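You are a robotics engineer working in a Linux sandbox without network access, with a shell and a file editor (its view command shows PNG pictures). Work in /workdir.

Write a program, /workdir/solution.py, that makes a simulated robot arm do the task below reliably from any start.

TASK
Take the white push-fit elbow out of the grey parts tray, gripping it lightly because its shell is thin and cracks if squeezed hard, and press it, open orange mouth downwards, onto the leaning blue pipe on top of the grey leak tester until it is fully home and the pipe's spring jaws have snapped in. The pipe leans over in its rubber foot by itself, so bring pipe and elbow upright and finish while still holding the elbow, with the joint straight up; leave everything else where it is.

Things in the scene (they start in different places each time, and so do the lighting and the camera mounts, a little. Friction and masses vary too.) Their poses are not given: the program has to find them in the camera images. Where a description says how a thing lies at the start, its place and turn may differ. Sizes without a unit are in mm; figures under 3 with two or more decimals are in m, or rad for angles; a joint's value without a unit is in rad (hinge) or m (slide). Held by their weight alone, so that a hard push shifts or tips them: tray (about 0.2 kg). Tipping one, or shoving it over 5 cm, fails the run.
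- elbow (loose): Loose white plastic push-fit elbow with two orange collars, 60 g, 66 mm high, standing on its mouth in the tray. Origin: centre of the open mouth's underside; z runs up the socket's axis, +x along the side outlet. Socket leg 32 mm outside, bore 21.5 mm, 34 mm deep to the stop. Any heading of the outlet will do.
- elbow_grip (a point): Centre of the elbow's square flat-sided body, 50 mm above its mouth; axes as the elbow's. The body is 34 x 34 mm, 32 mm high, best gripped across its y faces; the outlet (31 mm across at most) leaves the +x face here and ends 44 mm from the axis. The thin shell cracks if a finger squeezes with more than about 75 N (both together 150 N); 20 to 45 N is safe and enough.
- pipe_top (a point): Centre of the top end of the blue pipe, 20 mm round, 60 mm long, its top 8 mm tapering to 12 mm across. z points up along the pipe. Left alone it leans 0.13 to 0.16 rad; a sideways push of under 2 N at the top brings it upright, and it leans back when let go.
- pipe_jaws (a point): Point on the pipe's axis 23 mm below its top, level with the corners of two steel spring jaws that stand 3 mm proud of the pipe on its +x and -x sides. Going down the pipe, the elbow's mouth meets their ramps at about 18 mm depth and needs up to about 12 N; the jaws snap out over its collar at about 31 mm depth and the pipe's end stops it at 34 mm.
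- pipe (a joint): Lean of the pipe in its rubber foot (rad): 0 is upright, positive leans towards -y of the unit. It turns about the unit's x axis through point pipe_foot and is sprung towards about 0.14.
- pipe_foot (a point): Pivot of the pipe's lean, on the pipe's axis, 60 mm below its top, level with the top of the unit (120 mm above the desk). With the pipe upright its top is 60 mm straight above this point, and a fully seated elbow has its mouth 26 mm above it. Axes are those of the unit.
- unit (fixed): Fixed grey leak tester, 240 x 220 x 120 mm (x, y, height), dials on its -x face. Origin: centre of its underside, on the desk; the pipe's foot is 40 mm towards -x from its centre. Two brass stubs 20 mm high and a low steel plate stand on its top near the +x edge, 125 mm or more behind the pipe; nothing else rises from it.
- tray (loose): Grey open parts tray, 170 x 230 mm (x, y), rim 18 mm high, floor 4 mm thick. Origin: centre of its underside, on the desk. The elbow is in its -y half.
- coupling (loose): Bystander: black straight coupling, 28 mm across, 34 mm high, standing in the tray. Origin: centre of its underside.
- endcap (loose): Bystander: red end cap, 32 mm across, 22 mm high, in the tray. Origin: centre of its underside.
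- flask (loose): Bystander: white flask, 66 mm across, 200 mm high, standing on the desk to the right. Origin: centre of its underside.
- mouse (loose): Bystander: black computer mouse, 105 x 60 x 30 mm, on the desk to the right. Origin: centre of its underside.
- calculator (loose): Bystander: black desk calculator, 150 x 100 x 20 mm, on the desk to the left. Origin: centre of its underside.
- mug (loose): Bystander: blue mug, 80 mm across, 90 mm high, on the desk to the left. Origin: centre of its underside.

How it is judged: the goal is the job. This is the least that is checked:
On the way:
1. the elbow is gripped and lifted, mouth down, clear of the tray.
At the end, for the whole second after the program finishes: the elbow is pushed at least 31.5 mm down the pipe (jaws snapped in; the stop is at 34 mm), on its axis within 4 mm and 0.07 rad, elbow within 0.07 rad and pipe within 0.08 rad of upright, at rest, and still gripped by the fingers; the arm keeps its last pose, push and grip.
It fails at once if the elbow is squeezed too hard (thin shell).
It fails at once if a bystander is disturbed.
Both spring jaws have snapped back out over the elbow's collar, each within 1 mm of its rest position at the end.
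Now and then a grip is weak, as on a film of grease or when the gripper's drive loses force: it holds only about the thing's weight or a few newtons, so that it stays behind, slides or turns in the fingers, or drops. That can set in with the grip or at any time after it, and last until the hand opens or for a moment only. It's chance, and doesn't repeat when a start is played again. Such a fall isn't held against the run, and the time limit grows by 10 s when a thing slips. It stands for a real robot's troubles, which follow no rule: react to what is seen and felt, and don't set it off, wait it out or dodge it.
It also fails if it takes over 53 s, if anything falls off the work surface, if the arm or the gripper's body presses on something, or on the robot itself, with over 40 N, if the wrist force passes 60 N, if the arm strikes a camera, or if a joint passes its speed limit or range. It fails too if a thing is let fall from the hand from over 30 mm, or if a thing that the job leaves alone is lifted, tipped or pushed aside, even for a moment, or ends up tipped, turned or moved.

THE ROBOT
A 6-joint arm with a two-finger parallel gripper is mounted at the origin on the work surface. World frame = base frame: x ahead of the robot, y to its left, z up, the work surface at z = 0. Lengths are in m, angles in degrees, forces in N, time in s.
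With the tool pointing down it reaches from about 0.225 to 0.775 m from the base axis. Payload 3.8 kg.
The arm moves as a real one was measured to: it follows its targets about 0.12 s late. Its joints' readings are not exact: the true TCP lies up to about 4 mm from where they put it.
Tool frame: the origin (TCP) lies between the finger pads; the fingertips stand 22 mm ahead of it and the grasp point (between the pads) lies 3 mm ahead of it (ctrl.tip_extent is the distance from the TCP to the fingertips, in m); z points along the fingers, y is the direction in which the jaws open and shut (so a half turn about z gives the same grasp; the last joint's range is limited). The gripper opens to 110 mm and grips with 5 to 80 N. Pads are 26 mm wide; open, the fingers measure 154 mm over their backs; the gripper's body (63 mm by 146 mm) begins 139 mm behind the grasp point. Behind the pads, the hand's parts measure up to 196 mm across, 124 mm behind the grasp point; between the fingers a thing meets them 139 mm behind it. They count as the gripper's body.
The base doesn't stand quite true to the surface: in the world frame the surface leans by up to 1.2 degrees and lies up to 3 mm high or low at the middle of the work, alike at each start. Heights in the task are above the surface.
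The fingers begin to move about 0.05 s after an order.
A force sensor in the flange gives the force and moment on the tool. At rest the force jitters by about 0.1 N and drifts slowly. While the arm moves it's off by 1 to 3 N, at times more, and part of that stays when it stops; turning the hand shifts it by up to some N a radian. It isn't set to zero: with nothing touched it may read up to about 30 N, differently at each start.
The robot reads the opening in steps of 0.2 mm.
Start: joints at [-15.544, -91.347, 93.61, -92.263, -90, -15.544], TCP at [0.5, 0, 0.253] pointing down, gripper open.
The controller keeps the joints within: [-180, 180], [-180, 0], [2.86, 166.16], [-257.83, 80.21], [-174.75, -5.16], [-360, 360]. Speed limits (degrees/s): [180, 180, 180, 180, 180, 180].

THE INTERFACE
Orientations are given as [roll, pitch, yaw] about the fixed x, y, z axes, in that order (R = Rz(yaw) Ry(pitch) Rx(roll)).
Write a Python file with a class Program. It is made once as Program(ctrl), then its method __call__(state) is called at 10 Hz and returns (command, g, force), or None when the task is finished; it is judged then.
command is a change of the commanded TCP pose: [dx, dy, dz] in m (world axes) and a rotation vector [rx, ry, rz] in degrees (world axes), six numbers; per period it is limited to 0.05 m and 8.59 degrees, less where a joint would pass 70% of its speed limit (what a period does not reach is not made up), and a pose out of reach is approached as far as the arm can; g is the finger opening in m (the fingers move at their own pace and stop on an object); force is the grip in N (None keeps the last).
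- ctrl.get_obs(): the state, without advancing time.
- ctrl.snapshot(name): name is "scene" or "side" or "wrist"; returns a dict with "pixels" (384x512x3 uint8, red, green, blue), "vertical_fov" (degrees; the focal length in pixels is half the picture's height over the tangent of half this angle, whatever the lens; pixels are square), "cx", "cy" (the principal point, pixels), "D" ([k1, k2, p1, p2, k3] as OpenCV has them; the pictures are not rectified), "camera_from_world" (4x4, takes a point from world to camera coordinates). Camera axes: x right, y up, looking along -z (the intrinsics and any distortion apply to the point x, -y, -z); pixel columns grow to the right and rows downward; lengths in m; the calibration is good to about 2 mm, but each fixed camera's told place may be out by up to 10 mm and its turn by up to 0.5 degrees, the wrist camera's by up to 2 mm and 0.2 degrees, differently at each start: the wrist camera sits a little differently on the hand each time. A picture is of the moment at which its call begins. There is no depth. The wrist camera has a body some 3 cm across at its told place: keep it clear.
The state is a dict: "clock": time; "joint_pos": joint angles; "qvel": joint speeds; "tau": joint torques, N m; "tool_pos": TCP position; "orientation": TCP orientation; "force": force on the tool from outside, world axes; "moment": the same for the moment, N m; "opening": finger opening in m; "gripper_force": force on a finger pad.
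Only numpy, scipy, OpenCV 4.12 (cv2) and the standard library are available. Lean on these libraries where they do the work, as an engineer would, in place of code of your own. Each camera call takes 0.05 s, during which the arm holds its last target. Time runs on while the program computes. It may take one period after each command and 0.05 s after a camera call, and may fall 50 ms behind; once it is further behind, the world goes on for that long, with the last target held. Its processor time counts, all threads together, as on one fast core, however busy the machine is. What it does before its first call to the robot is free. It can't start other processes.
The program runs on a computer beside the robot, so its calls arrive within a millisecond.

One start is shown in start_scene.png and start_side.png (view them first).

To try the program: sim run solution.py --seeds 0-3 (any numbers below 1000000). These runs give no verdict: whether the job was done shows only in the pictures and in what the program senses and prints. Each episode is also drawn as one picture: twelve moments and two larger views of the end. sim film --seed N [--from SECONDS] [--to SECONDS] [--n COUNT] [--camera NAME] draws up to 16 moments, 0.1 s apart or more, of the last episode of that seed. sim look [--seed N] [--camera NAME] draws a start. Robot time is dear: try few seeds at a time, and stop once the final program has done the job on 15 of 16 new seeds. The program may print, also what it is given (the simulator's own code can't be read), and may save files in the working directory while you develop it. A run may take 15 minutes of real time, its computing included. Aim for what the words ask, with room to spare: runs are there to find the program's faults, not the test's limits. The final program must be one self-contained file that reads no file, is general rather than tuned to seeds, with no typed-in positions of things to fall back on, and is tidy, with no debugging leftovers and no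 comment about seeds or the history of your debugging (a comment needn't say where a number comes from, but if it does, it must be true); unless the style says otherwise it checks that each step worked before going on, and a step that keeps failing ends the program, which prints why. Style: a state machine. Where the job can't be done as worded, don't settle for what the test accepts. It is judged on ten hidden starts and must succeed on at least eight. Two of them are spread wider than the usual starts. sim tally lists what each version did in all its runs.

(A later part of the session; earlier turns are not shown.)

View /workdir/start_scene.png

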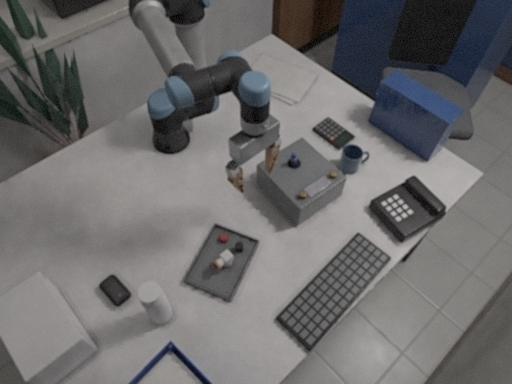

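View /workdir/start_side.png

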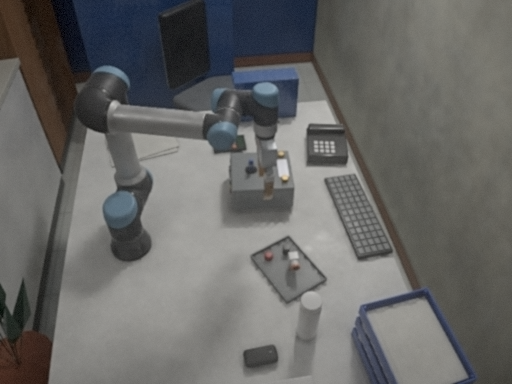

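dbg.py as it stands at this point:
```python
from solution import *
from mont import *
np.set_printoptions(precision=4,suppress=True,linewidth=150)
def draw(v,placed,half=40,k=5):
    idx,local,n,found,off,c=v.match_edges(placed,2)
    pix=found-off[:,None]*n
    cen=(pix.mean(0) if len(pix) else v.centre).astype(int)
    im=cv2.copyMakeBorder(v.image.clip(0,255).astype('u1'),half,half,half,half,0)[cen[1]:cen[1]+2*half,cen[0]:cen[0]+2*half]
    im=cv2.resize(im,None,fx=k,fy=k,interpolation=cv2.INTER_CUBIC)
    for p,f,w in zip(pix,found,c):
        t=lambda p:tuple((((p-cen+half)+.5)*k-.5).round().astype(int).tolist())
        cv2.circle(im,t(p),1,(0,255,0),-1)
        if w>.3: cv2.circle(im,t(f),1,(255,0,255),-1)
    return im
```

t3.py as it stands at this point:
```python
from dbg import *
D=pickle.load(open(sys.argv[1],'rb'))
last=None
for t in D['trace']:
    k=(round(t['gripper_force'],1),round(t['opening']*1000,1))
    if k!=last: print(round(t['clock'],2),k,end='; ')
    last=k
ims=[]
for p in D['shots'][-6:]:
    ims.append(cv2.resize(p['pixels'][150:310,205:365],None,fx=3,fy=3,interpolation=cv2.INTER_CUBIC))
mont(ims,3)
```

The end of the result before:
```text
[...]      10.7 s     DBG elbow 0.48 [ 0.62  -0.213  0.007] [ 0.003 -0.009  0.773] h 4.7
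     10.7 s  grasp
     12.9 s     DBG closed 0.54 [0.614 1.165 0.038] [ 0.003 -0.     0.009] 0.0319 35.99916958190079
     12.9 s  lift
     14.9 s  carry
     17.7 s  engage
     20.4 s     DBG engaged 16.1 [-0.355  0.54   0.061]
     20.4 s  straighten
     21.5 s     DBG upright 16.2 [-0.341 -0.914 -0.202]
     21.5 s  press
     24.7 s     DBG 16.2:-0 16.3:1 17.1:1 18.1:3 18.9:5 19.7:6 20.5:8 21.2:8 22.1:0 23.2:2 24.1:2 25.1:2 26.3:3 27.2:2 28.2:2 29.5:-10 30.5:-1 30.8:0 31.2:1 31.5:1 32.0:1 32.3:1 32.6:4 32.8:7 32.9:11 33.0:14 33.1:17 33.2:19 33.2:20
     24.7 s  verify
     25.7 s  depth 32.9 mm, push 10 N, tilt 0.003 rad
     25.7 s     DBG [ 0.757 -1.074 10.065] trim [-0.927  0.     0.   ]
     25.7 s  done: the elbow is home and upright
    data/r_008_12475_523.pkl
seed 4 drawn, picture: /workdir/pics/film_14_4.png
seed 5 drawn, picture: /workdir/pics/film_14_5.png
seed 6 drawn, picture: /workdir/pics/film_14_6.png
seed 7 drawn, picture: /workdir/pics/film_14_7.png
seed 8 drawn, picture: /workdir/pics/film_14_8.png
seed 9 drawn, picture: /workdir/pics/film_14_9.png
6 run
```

```bash
cd /workdir; cat > t3.py <<'E'
from dbg import *
D=pickle.load(open(sys.argv[1],'rb')); t0,t1=map(float,sys.argv[2:4])
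last=None
for t in D['trace']:
    k=(round(t['gripper_force']),round(t['opening']*1000,1))
    if k!=last and t['clock']>t0: print(round(t['clock'],1),k,end='; ')
    last=k
ims=[]
for p in D['shots']:
  if t0<p['st']['clock']<t1:
    im=cv2.resize(p['pixels'][165:315,205:365],None,fx=2,fy=2,interpolation=cv2.INTER_CUBIC); cv2.putText(im,f"{p['st']['clock']:.1f}",(5,20),0,.7,(255,255,0),2); ims.append(im)
mont(ims,5)
E
python3 t3.py data/r_006_9775* 17 48; echo; python3 - <<'E'
import pickle,glob,numpy as np
np.set_printoptions(precision=1,suppress=True)
D=pickle.load(open(glob.glob('/workdir/data/r_006_9775*')[0],'rb'))
for t in D['trace']:
    if 33<t['clock']<37.5: print(round(t['clock'],1),t['force'],t['tool_pos']*1000,round(t['gripper_force'],1),round(t['opening']*1000,1))
E
```

View /workdir/m.png

```text
17.1 (0, 43.9); 17.2 (0, 37.2); 17.3 (36, 32.1); 25.7 (0, 41.2); 25.8 (0, 75.2); 25.9 (0, 84.7); 26.0 (0, 85.9); 26.1 (0, 86.1); 27.6 (0, 77.0); 27.7 (0, 47.7); 27.8 (0, 37.8); 27.9 (35, 33.2); 31.2 (35, 33.1); 33.3 (0, 42.2); 33.4 (0, 75.8); 33.5 (0, 84.7); 33.6 (0, 85.9); 33.7 (0, 86.1); 35.5 (0, 77.0); 35.6 (0, 47.7); 35.7 (0, 37.8); 35.8 (36, 32.3); 36.0 (8, 33.6); 36.1 (6, 33.6); 36.4 (0, 42.8); 36.5 (0, 76.0); 36.6 (0, 84.7); 36.7 (0, 85.9); 36.8 (0, 86.1); 38.1 (0, 77.0); 38.2 (0, 47.7); 38.3 (0, 37.8); 38.4 (36, 32.1); 38.6 (4, 33.8); 38.7 (2, 33.8); 38.9 (0, 42.9); 39.0 (0, 76.2); 39.1 (0, 84.7); 39.2 (0, 85.9); 39.3 (0, 86.1); 40.6 (0, 77.0); 40.7 (0, 47.7); 40.8 (0, 37.8); 40.9 (36, 31.9); 41.1 (4, 33.8); 41.2 (1, 34.0); 41.4 (0, 42.9); 41.5 (0, 76.2); 41.6 (0, 84.7); 41.7 (0, 85.9); 41.8 (0, 86.1); 43.1 (0, 77.0); 43.2 (0, 47.7); 43.3 (0, 37.8); 43.4 (36, 32.1); 
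33.0 [  3.7 -11.5  11. ] [476.  250.  207.2] 34.7 33.1
33.1 [  3.5 -11.6  11.4] [476.  250.  207.1] 34.7 33.1
33.3 [ 2.8 -9.6  0.9] [475.7 250.1 206.8] 0.0 42.2
33.4 [ 3.5 -9.9  1.4] [475.4 250.2 206.3] 0.0 75.8
33.5 [ 3.  -9.8  1.5] [475.4 250.2 206.2] 0.0 84.7
33.6 [  3.3 -10.    1.5] [475.4 250.1 206.2] 0.0 85.9
33.7 [  3.1 -10.    1.3] [475.3 250.2 206.4] 0.0 86.1
33.8 [  3.  -10.1   1.2] [475.4 250.2 207.1] 0.0 86.1
33.9 [  2.6 -10.4   0.9] [475.4 250.2 208.6] 0.0 86.1
34.0 [ 2.8 -9.7  0.7] [475.4 250.2 210.1] 0.0 86.1
34.1 [ 3.1 -9.6  0.7] [475.4 250.2 211. ] 0.0 86.1
34.2 [ 2.9 -9.8  1.3] [475.4 250.2 211.2] 0.0 86.1
34.3 [ 3.1 -9.5  0.9] [475.4 250.1 211.2] 0.0 86.1
34.4 [ 3.2 -9.1  1. ] [475.2 249.5 210.6] 0.0 86.1
34.5 [ 2.9 -9.9  1.1] [474.8 248.2 209.6] 0.0 86.1
34.6 [ 2.9 -9.7  1.5] [474.2 246.3 208.1] 0.0 86.1
34.7 [ 3.2 -9.5  1.1] [473.6 244.3 206.6] 0.0 86.1
34.8 [  2.8 -10.2   1.1] [472.9 242.3 204.9] 0.0 86.1
34.9 [  2.4 -10.4   1.5] [472.3 240.3 203.4] 0.0 86.1
35.0 [  2.9 -10.5   1.3] [471.8 238.9 202.3] 0.0 86.1
35.1 [  2.8 -10.6   1.5] [471.6 238.1 201.7] 0.0 86.1
35.2 [  2.5 -10.4   1.7] [471.6 238.  201.6] 0.0 86.1
35.3 [  2.6 -10.4   1.6] [471.6 238.  201.6] 0.0 86.1
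35.4 [  2.4 -10.4   1.8] [471.6 238.  201.6] 0.0 86.1
35.5 [  2.5 -10.4   1.7] [471.6 238.  201.6] 0.0 77.0
35.6 [  2.6 -10.5   1.8] [471.6 238.  201.6] 0.0 47.7
35.7 [  2.4 -10.4   1.6] [471.6 238.  201.6] 0.0 37.8
35.8 [  2.7 -10.5   1.9] [471.6 238.  201.6] 35.9 32.3
35.9 [  2.6 -10.6   1.8] [471.6 238.  201.6] 35.9 32.3
36.0 [  2.6 -10.5   1.6] [471.6 238.  201.6] 7.7 33.6
36.1 [  2.4 -10.5   1.8] [471.6 238.  201.6] 6.3 33.6
36.2 [  2.8 -10.8   1.6] [471.6 238.  201.6] 6.2 33.6
36.4 [  2.8 -10.3   1.7] [471.6 238.  201.6] 0.0 42.8
36.5 [  2.5 -10.2   1.6] [471.6 238.  201.6] 0.0 76.0
36.6 [  2.6 -10.4   1.5] [471.6 238.  201.6] 0.0 84.7
36.7 [  2.6 -10.6   1.6] [471.6 238.  201.6] 0.0 85.9
36.8 [  2.4 -10.3   1.6] [471.5 238.  201.7] 0.0 86.1
36.9 [  2.3 -10.5   1.5] [471.6 238.  202.5] 0.0 86.1
37.0 [ 2.8 -9.9  1.4] [471.6 238.  203.9] 0.0 86.1
37.1 [  3.  -10.6   1.5] [471.6 238.  205.4] 0.0 86.1
37.2 [  3.3 -10.2   1.3] [471.6 238.  206.3] 0.0 86.1
37.3 [  3.2 -10.5   1. ] [471.6 238.  206.6] 0.0 86.1
37.5 [  2.9 -10.    0.9] [471.6 238.  206.3] 0.0 86.1
```

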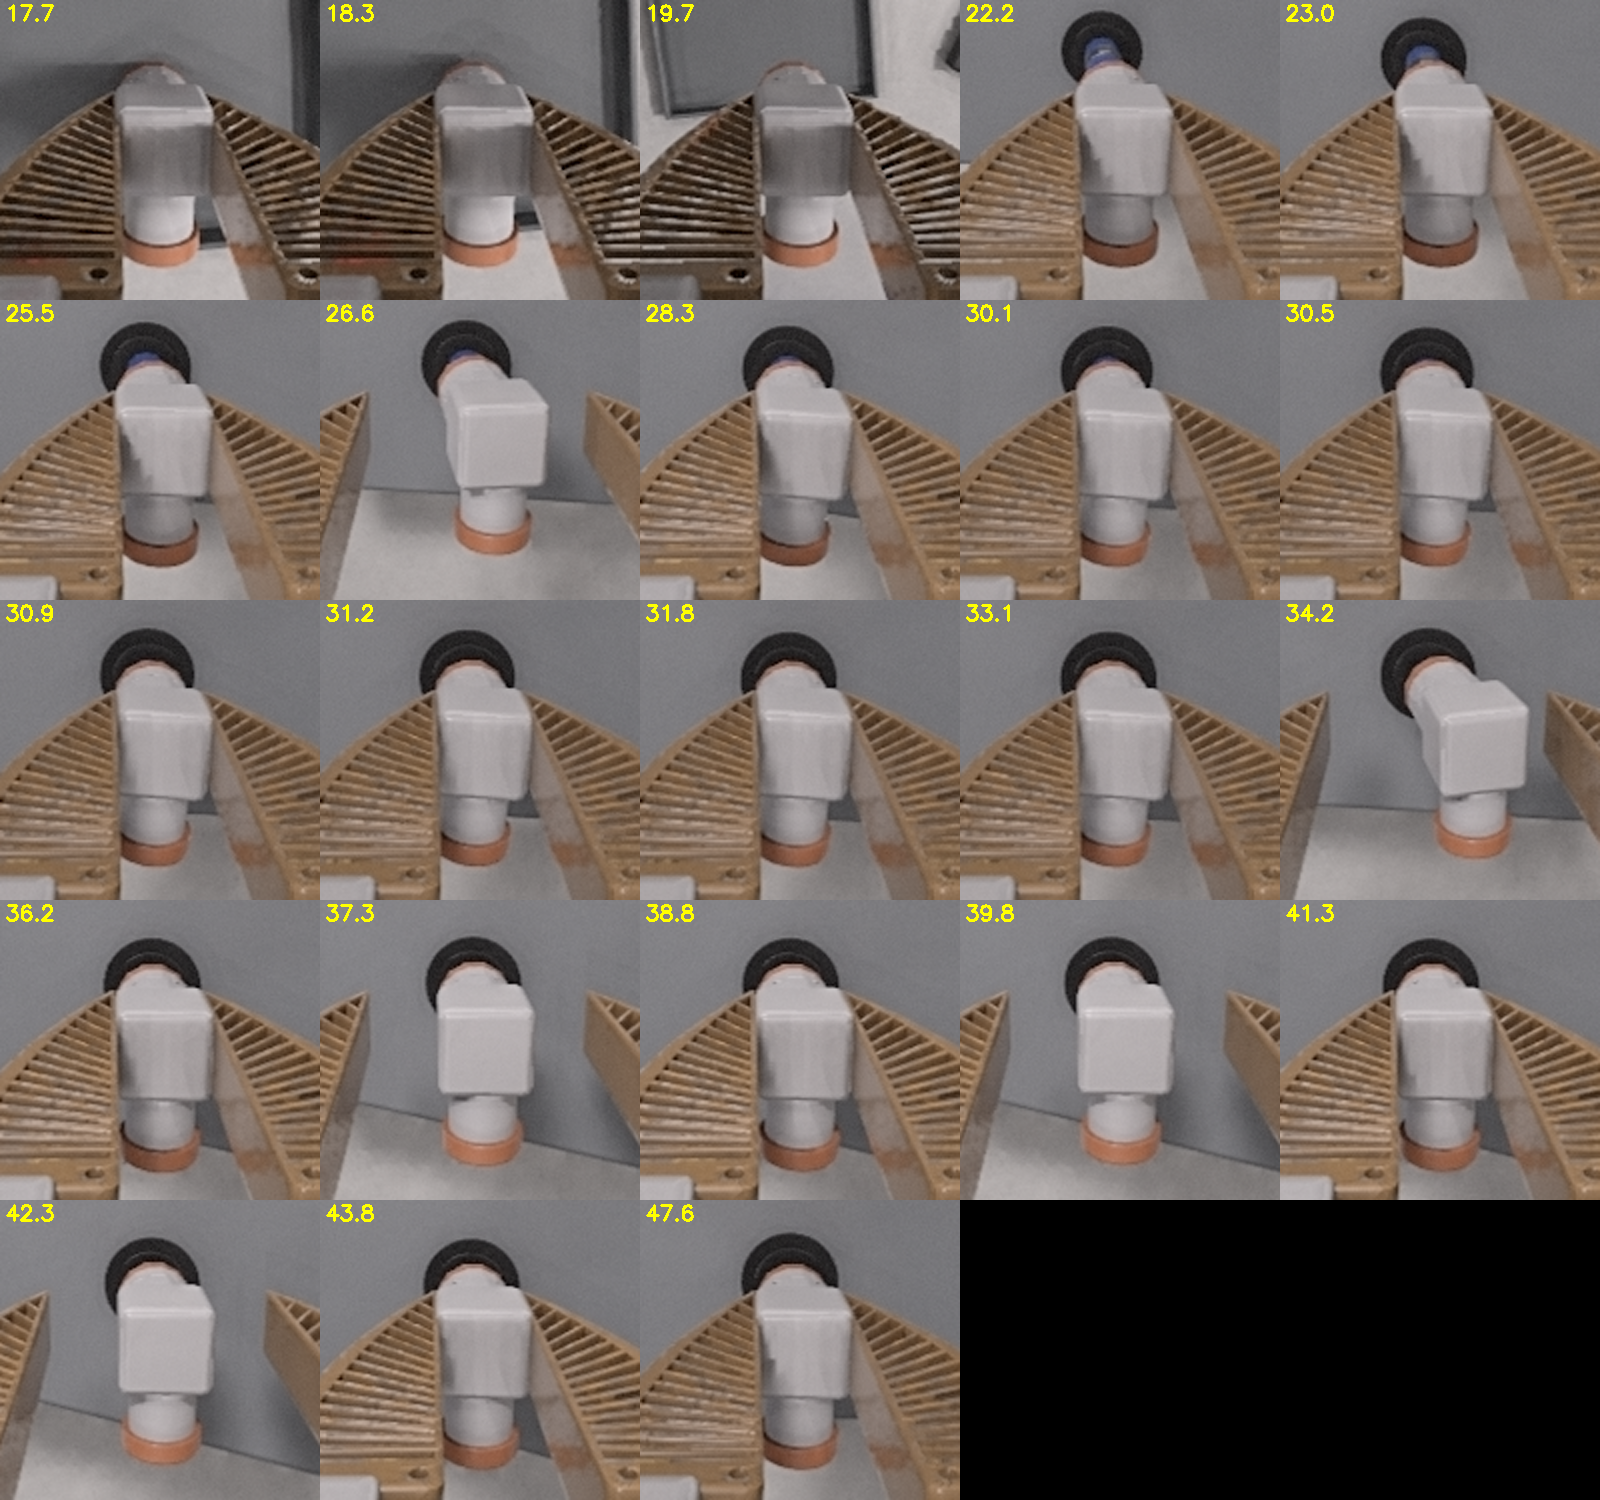

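```bash
cd /workdir; cat > t7.py <<'E'
from dbg import *
import glob,solution as S
sets=[]
for f in sorted(glob.glob('data/r_00[3-9]*')):
    D=pickle.load(open(f,'rb')); tr=[t for t in D['trace'] if t['in_hand'] is not None]; ih=tr[0]['in_hand']; t0=tr[0]['clock']
    sh=[p for p in D['shots'] if p['st']['clock']>t0-.3 and p['st']['opening']<.035][:6]
    sets.append((ih,[View(p,p['st']) for p in sh]))
def test(spread,show=False):
    ims=[];allm=[]
    for ih,V in sets:
        o=[]
        for v in V:
            e=v.tool@ih; s,T=fit_elbow([v],e,centred(e,apply(e,GRIP_POINT)),spread,True)
            m=norm(v.project(apply(T,COLLARS))-v.project(apply(e,COLLARS)),axis=1); o.append(m)
            if m.max()>1.3 and show: ims.append(draw(v,place_elbow(T),75,3))
        allm.append(o)
        if show: print(np.array(o).T.round(1).tolist())
    a=np.array(allm); print(spread,a.mean((0,1)),a.max((0,1)))
    if show and ims: mont(ims[:8],4)
if __name__=='__main__':
  test([.002,.0005,.003,.003,.05,.003],True)
  test([.001,.0005,.003,.003,.02,.003])
E
python3 t7.py
```

View /workdir/m.png

```text
[[0.3, 0.3, 0.4, 0.5, 0.4, 0.5], [0.1, 0.3, 0.3, 0.5, 0.4, 0.4]]
[[0.5, 0.1, 0.5, 0.3, 0.9, 0.2], [0.3, 0.4, 1.0, 0.7, 1.0, 0.5]]
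[[0.4, 0.5, 0.6, 0.5, 0.7, 0.5], [0.6, 0.5, 0.8, 0.5, 1.2, 0.5]]
[[0.1, 0.2, 0.3, 0.3, 0.6, 0.4], [0.1, 0.1, 0.1, 0.5, 1.3, 1.3]]
[[0.1, 0.1, 0.3, 0.4, 2.4, 0.5], [0.9, 0.7, 1.0, 0.4, 1.8, 0.3]]
[[0.1, 0.0, 0.1, 0.5, 0.8, 0.8], [0.1, 0.1, 0.2, 0.7, 2.0, 2.2]]
[[0.0, 0.2, 0.1, 0.3, 0.6, 1.0], [0.1, 0.2, 0.1, 0.5, 1.2, 1.6]]
[[1.1, 0.9, 1.0, 0.8, 0.7, 0.2], [1.7, 1.3, 1.3, 0.2, 0.3, 0.6]]
[[0.2, 0.1, 0.3, 0.3, 0.2, 0.5], [0.2, 0.0, 0.2, 0.8, 0.2, 0.8]]
[0.002, 0.0005, 0.003, 0.003, 0.05, 0.003] [0.453  0.6474] [2.42   2.1629]
[0.001, 0.0005, 0.003, 0.003, 0.02, 0.003] [0.4303 0.4879] [2.6857 1.8177]
```

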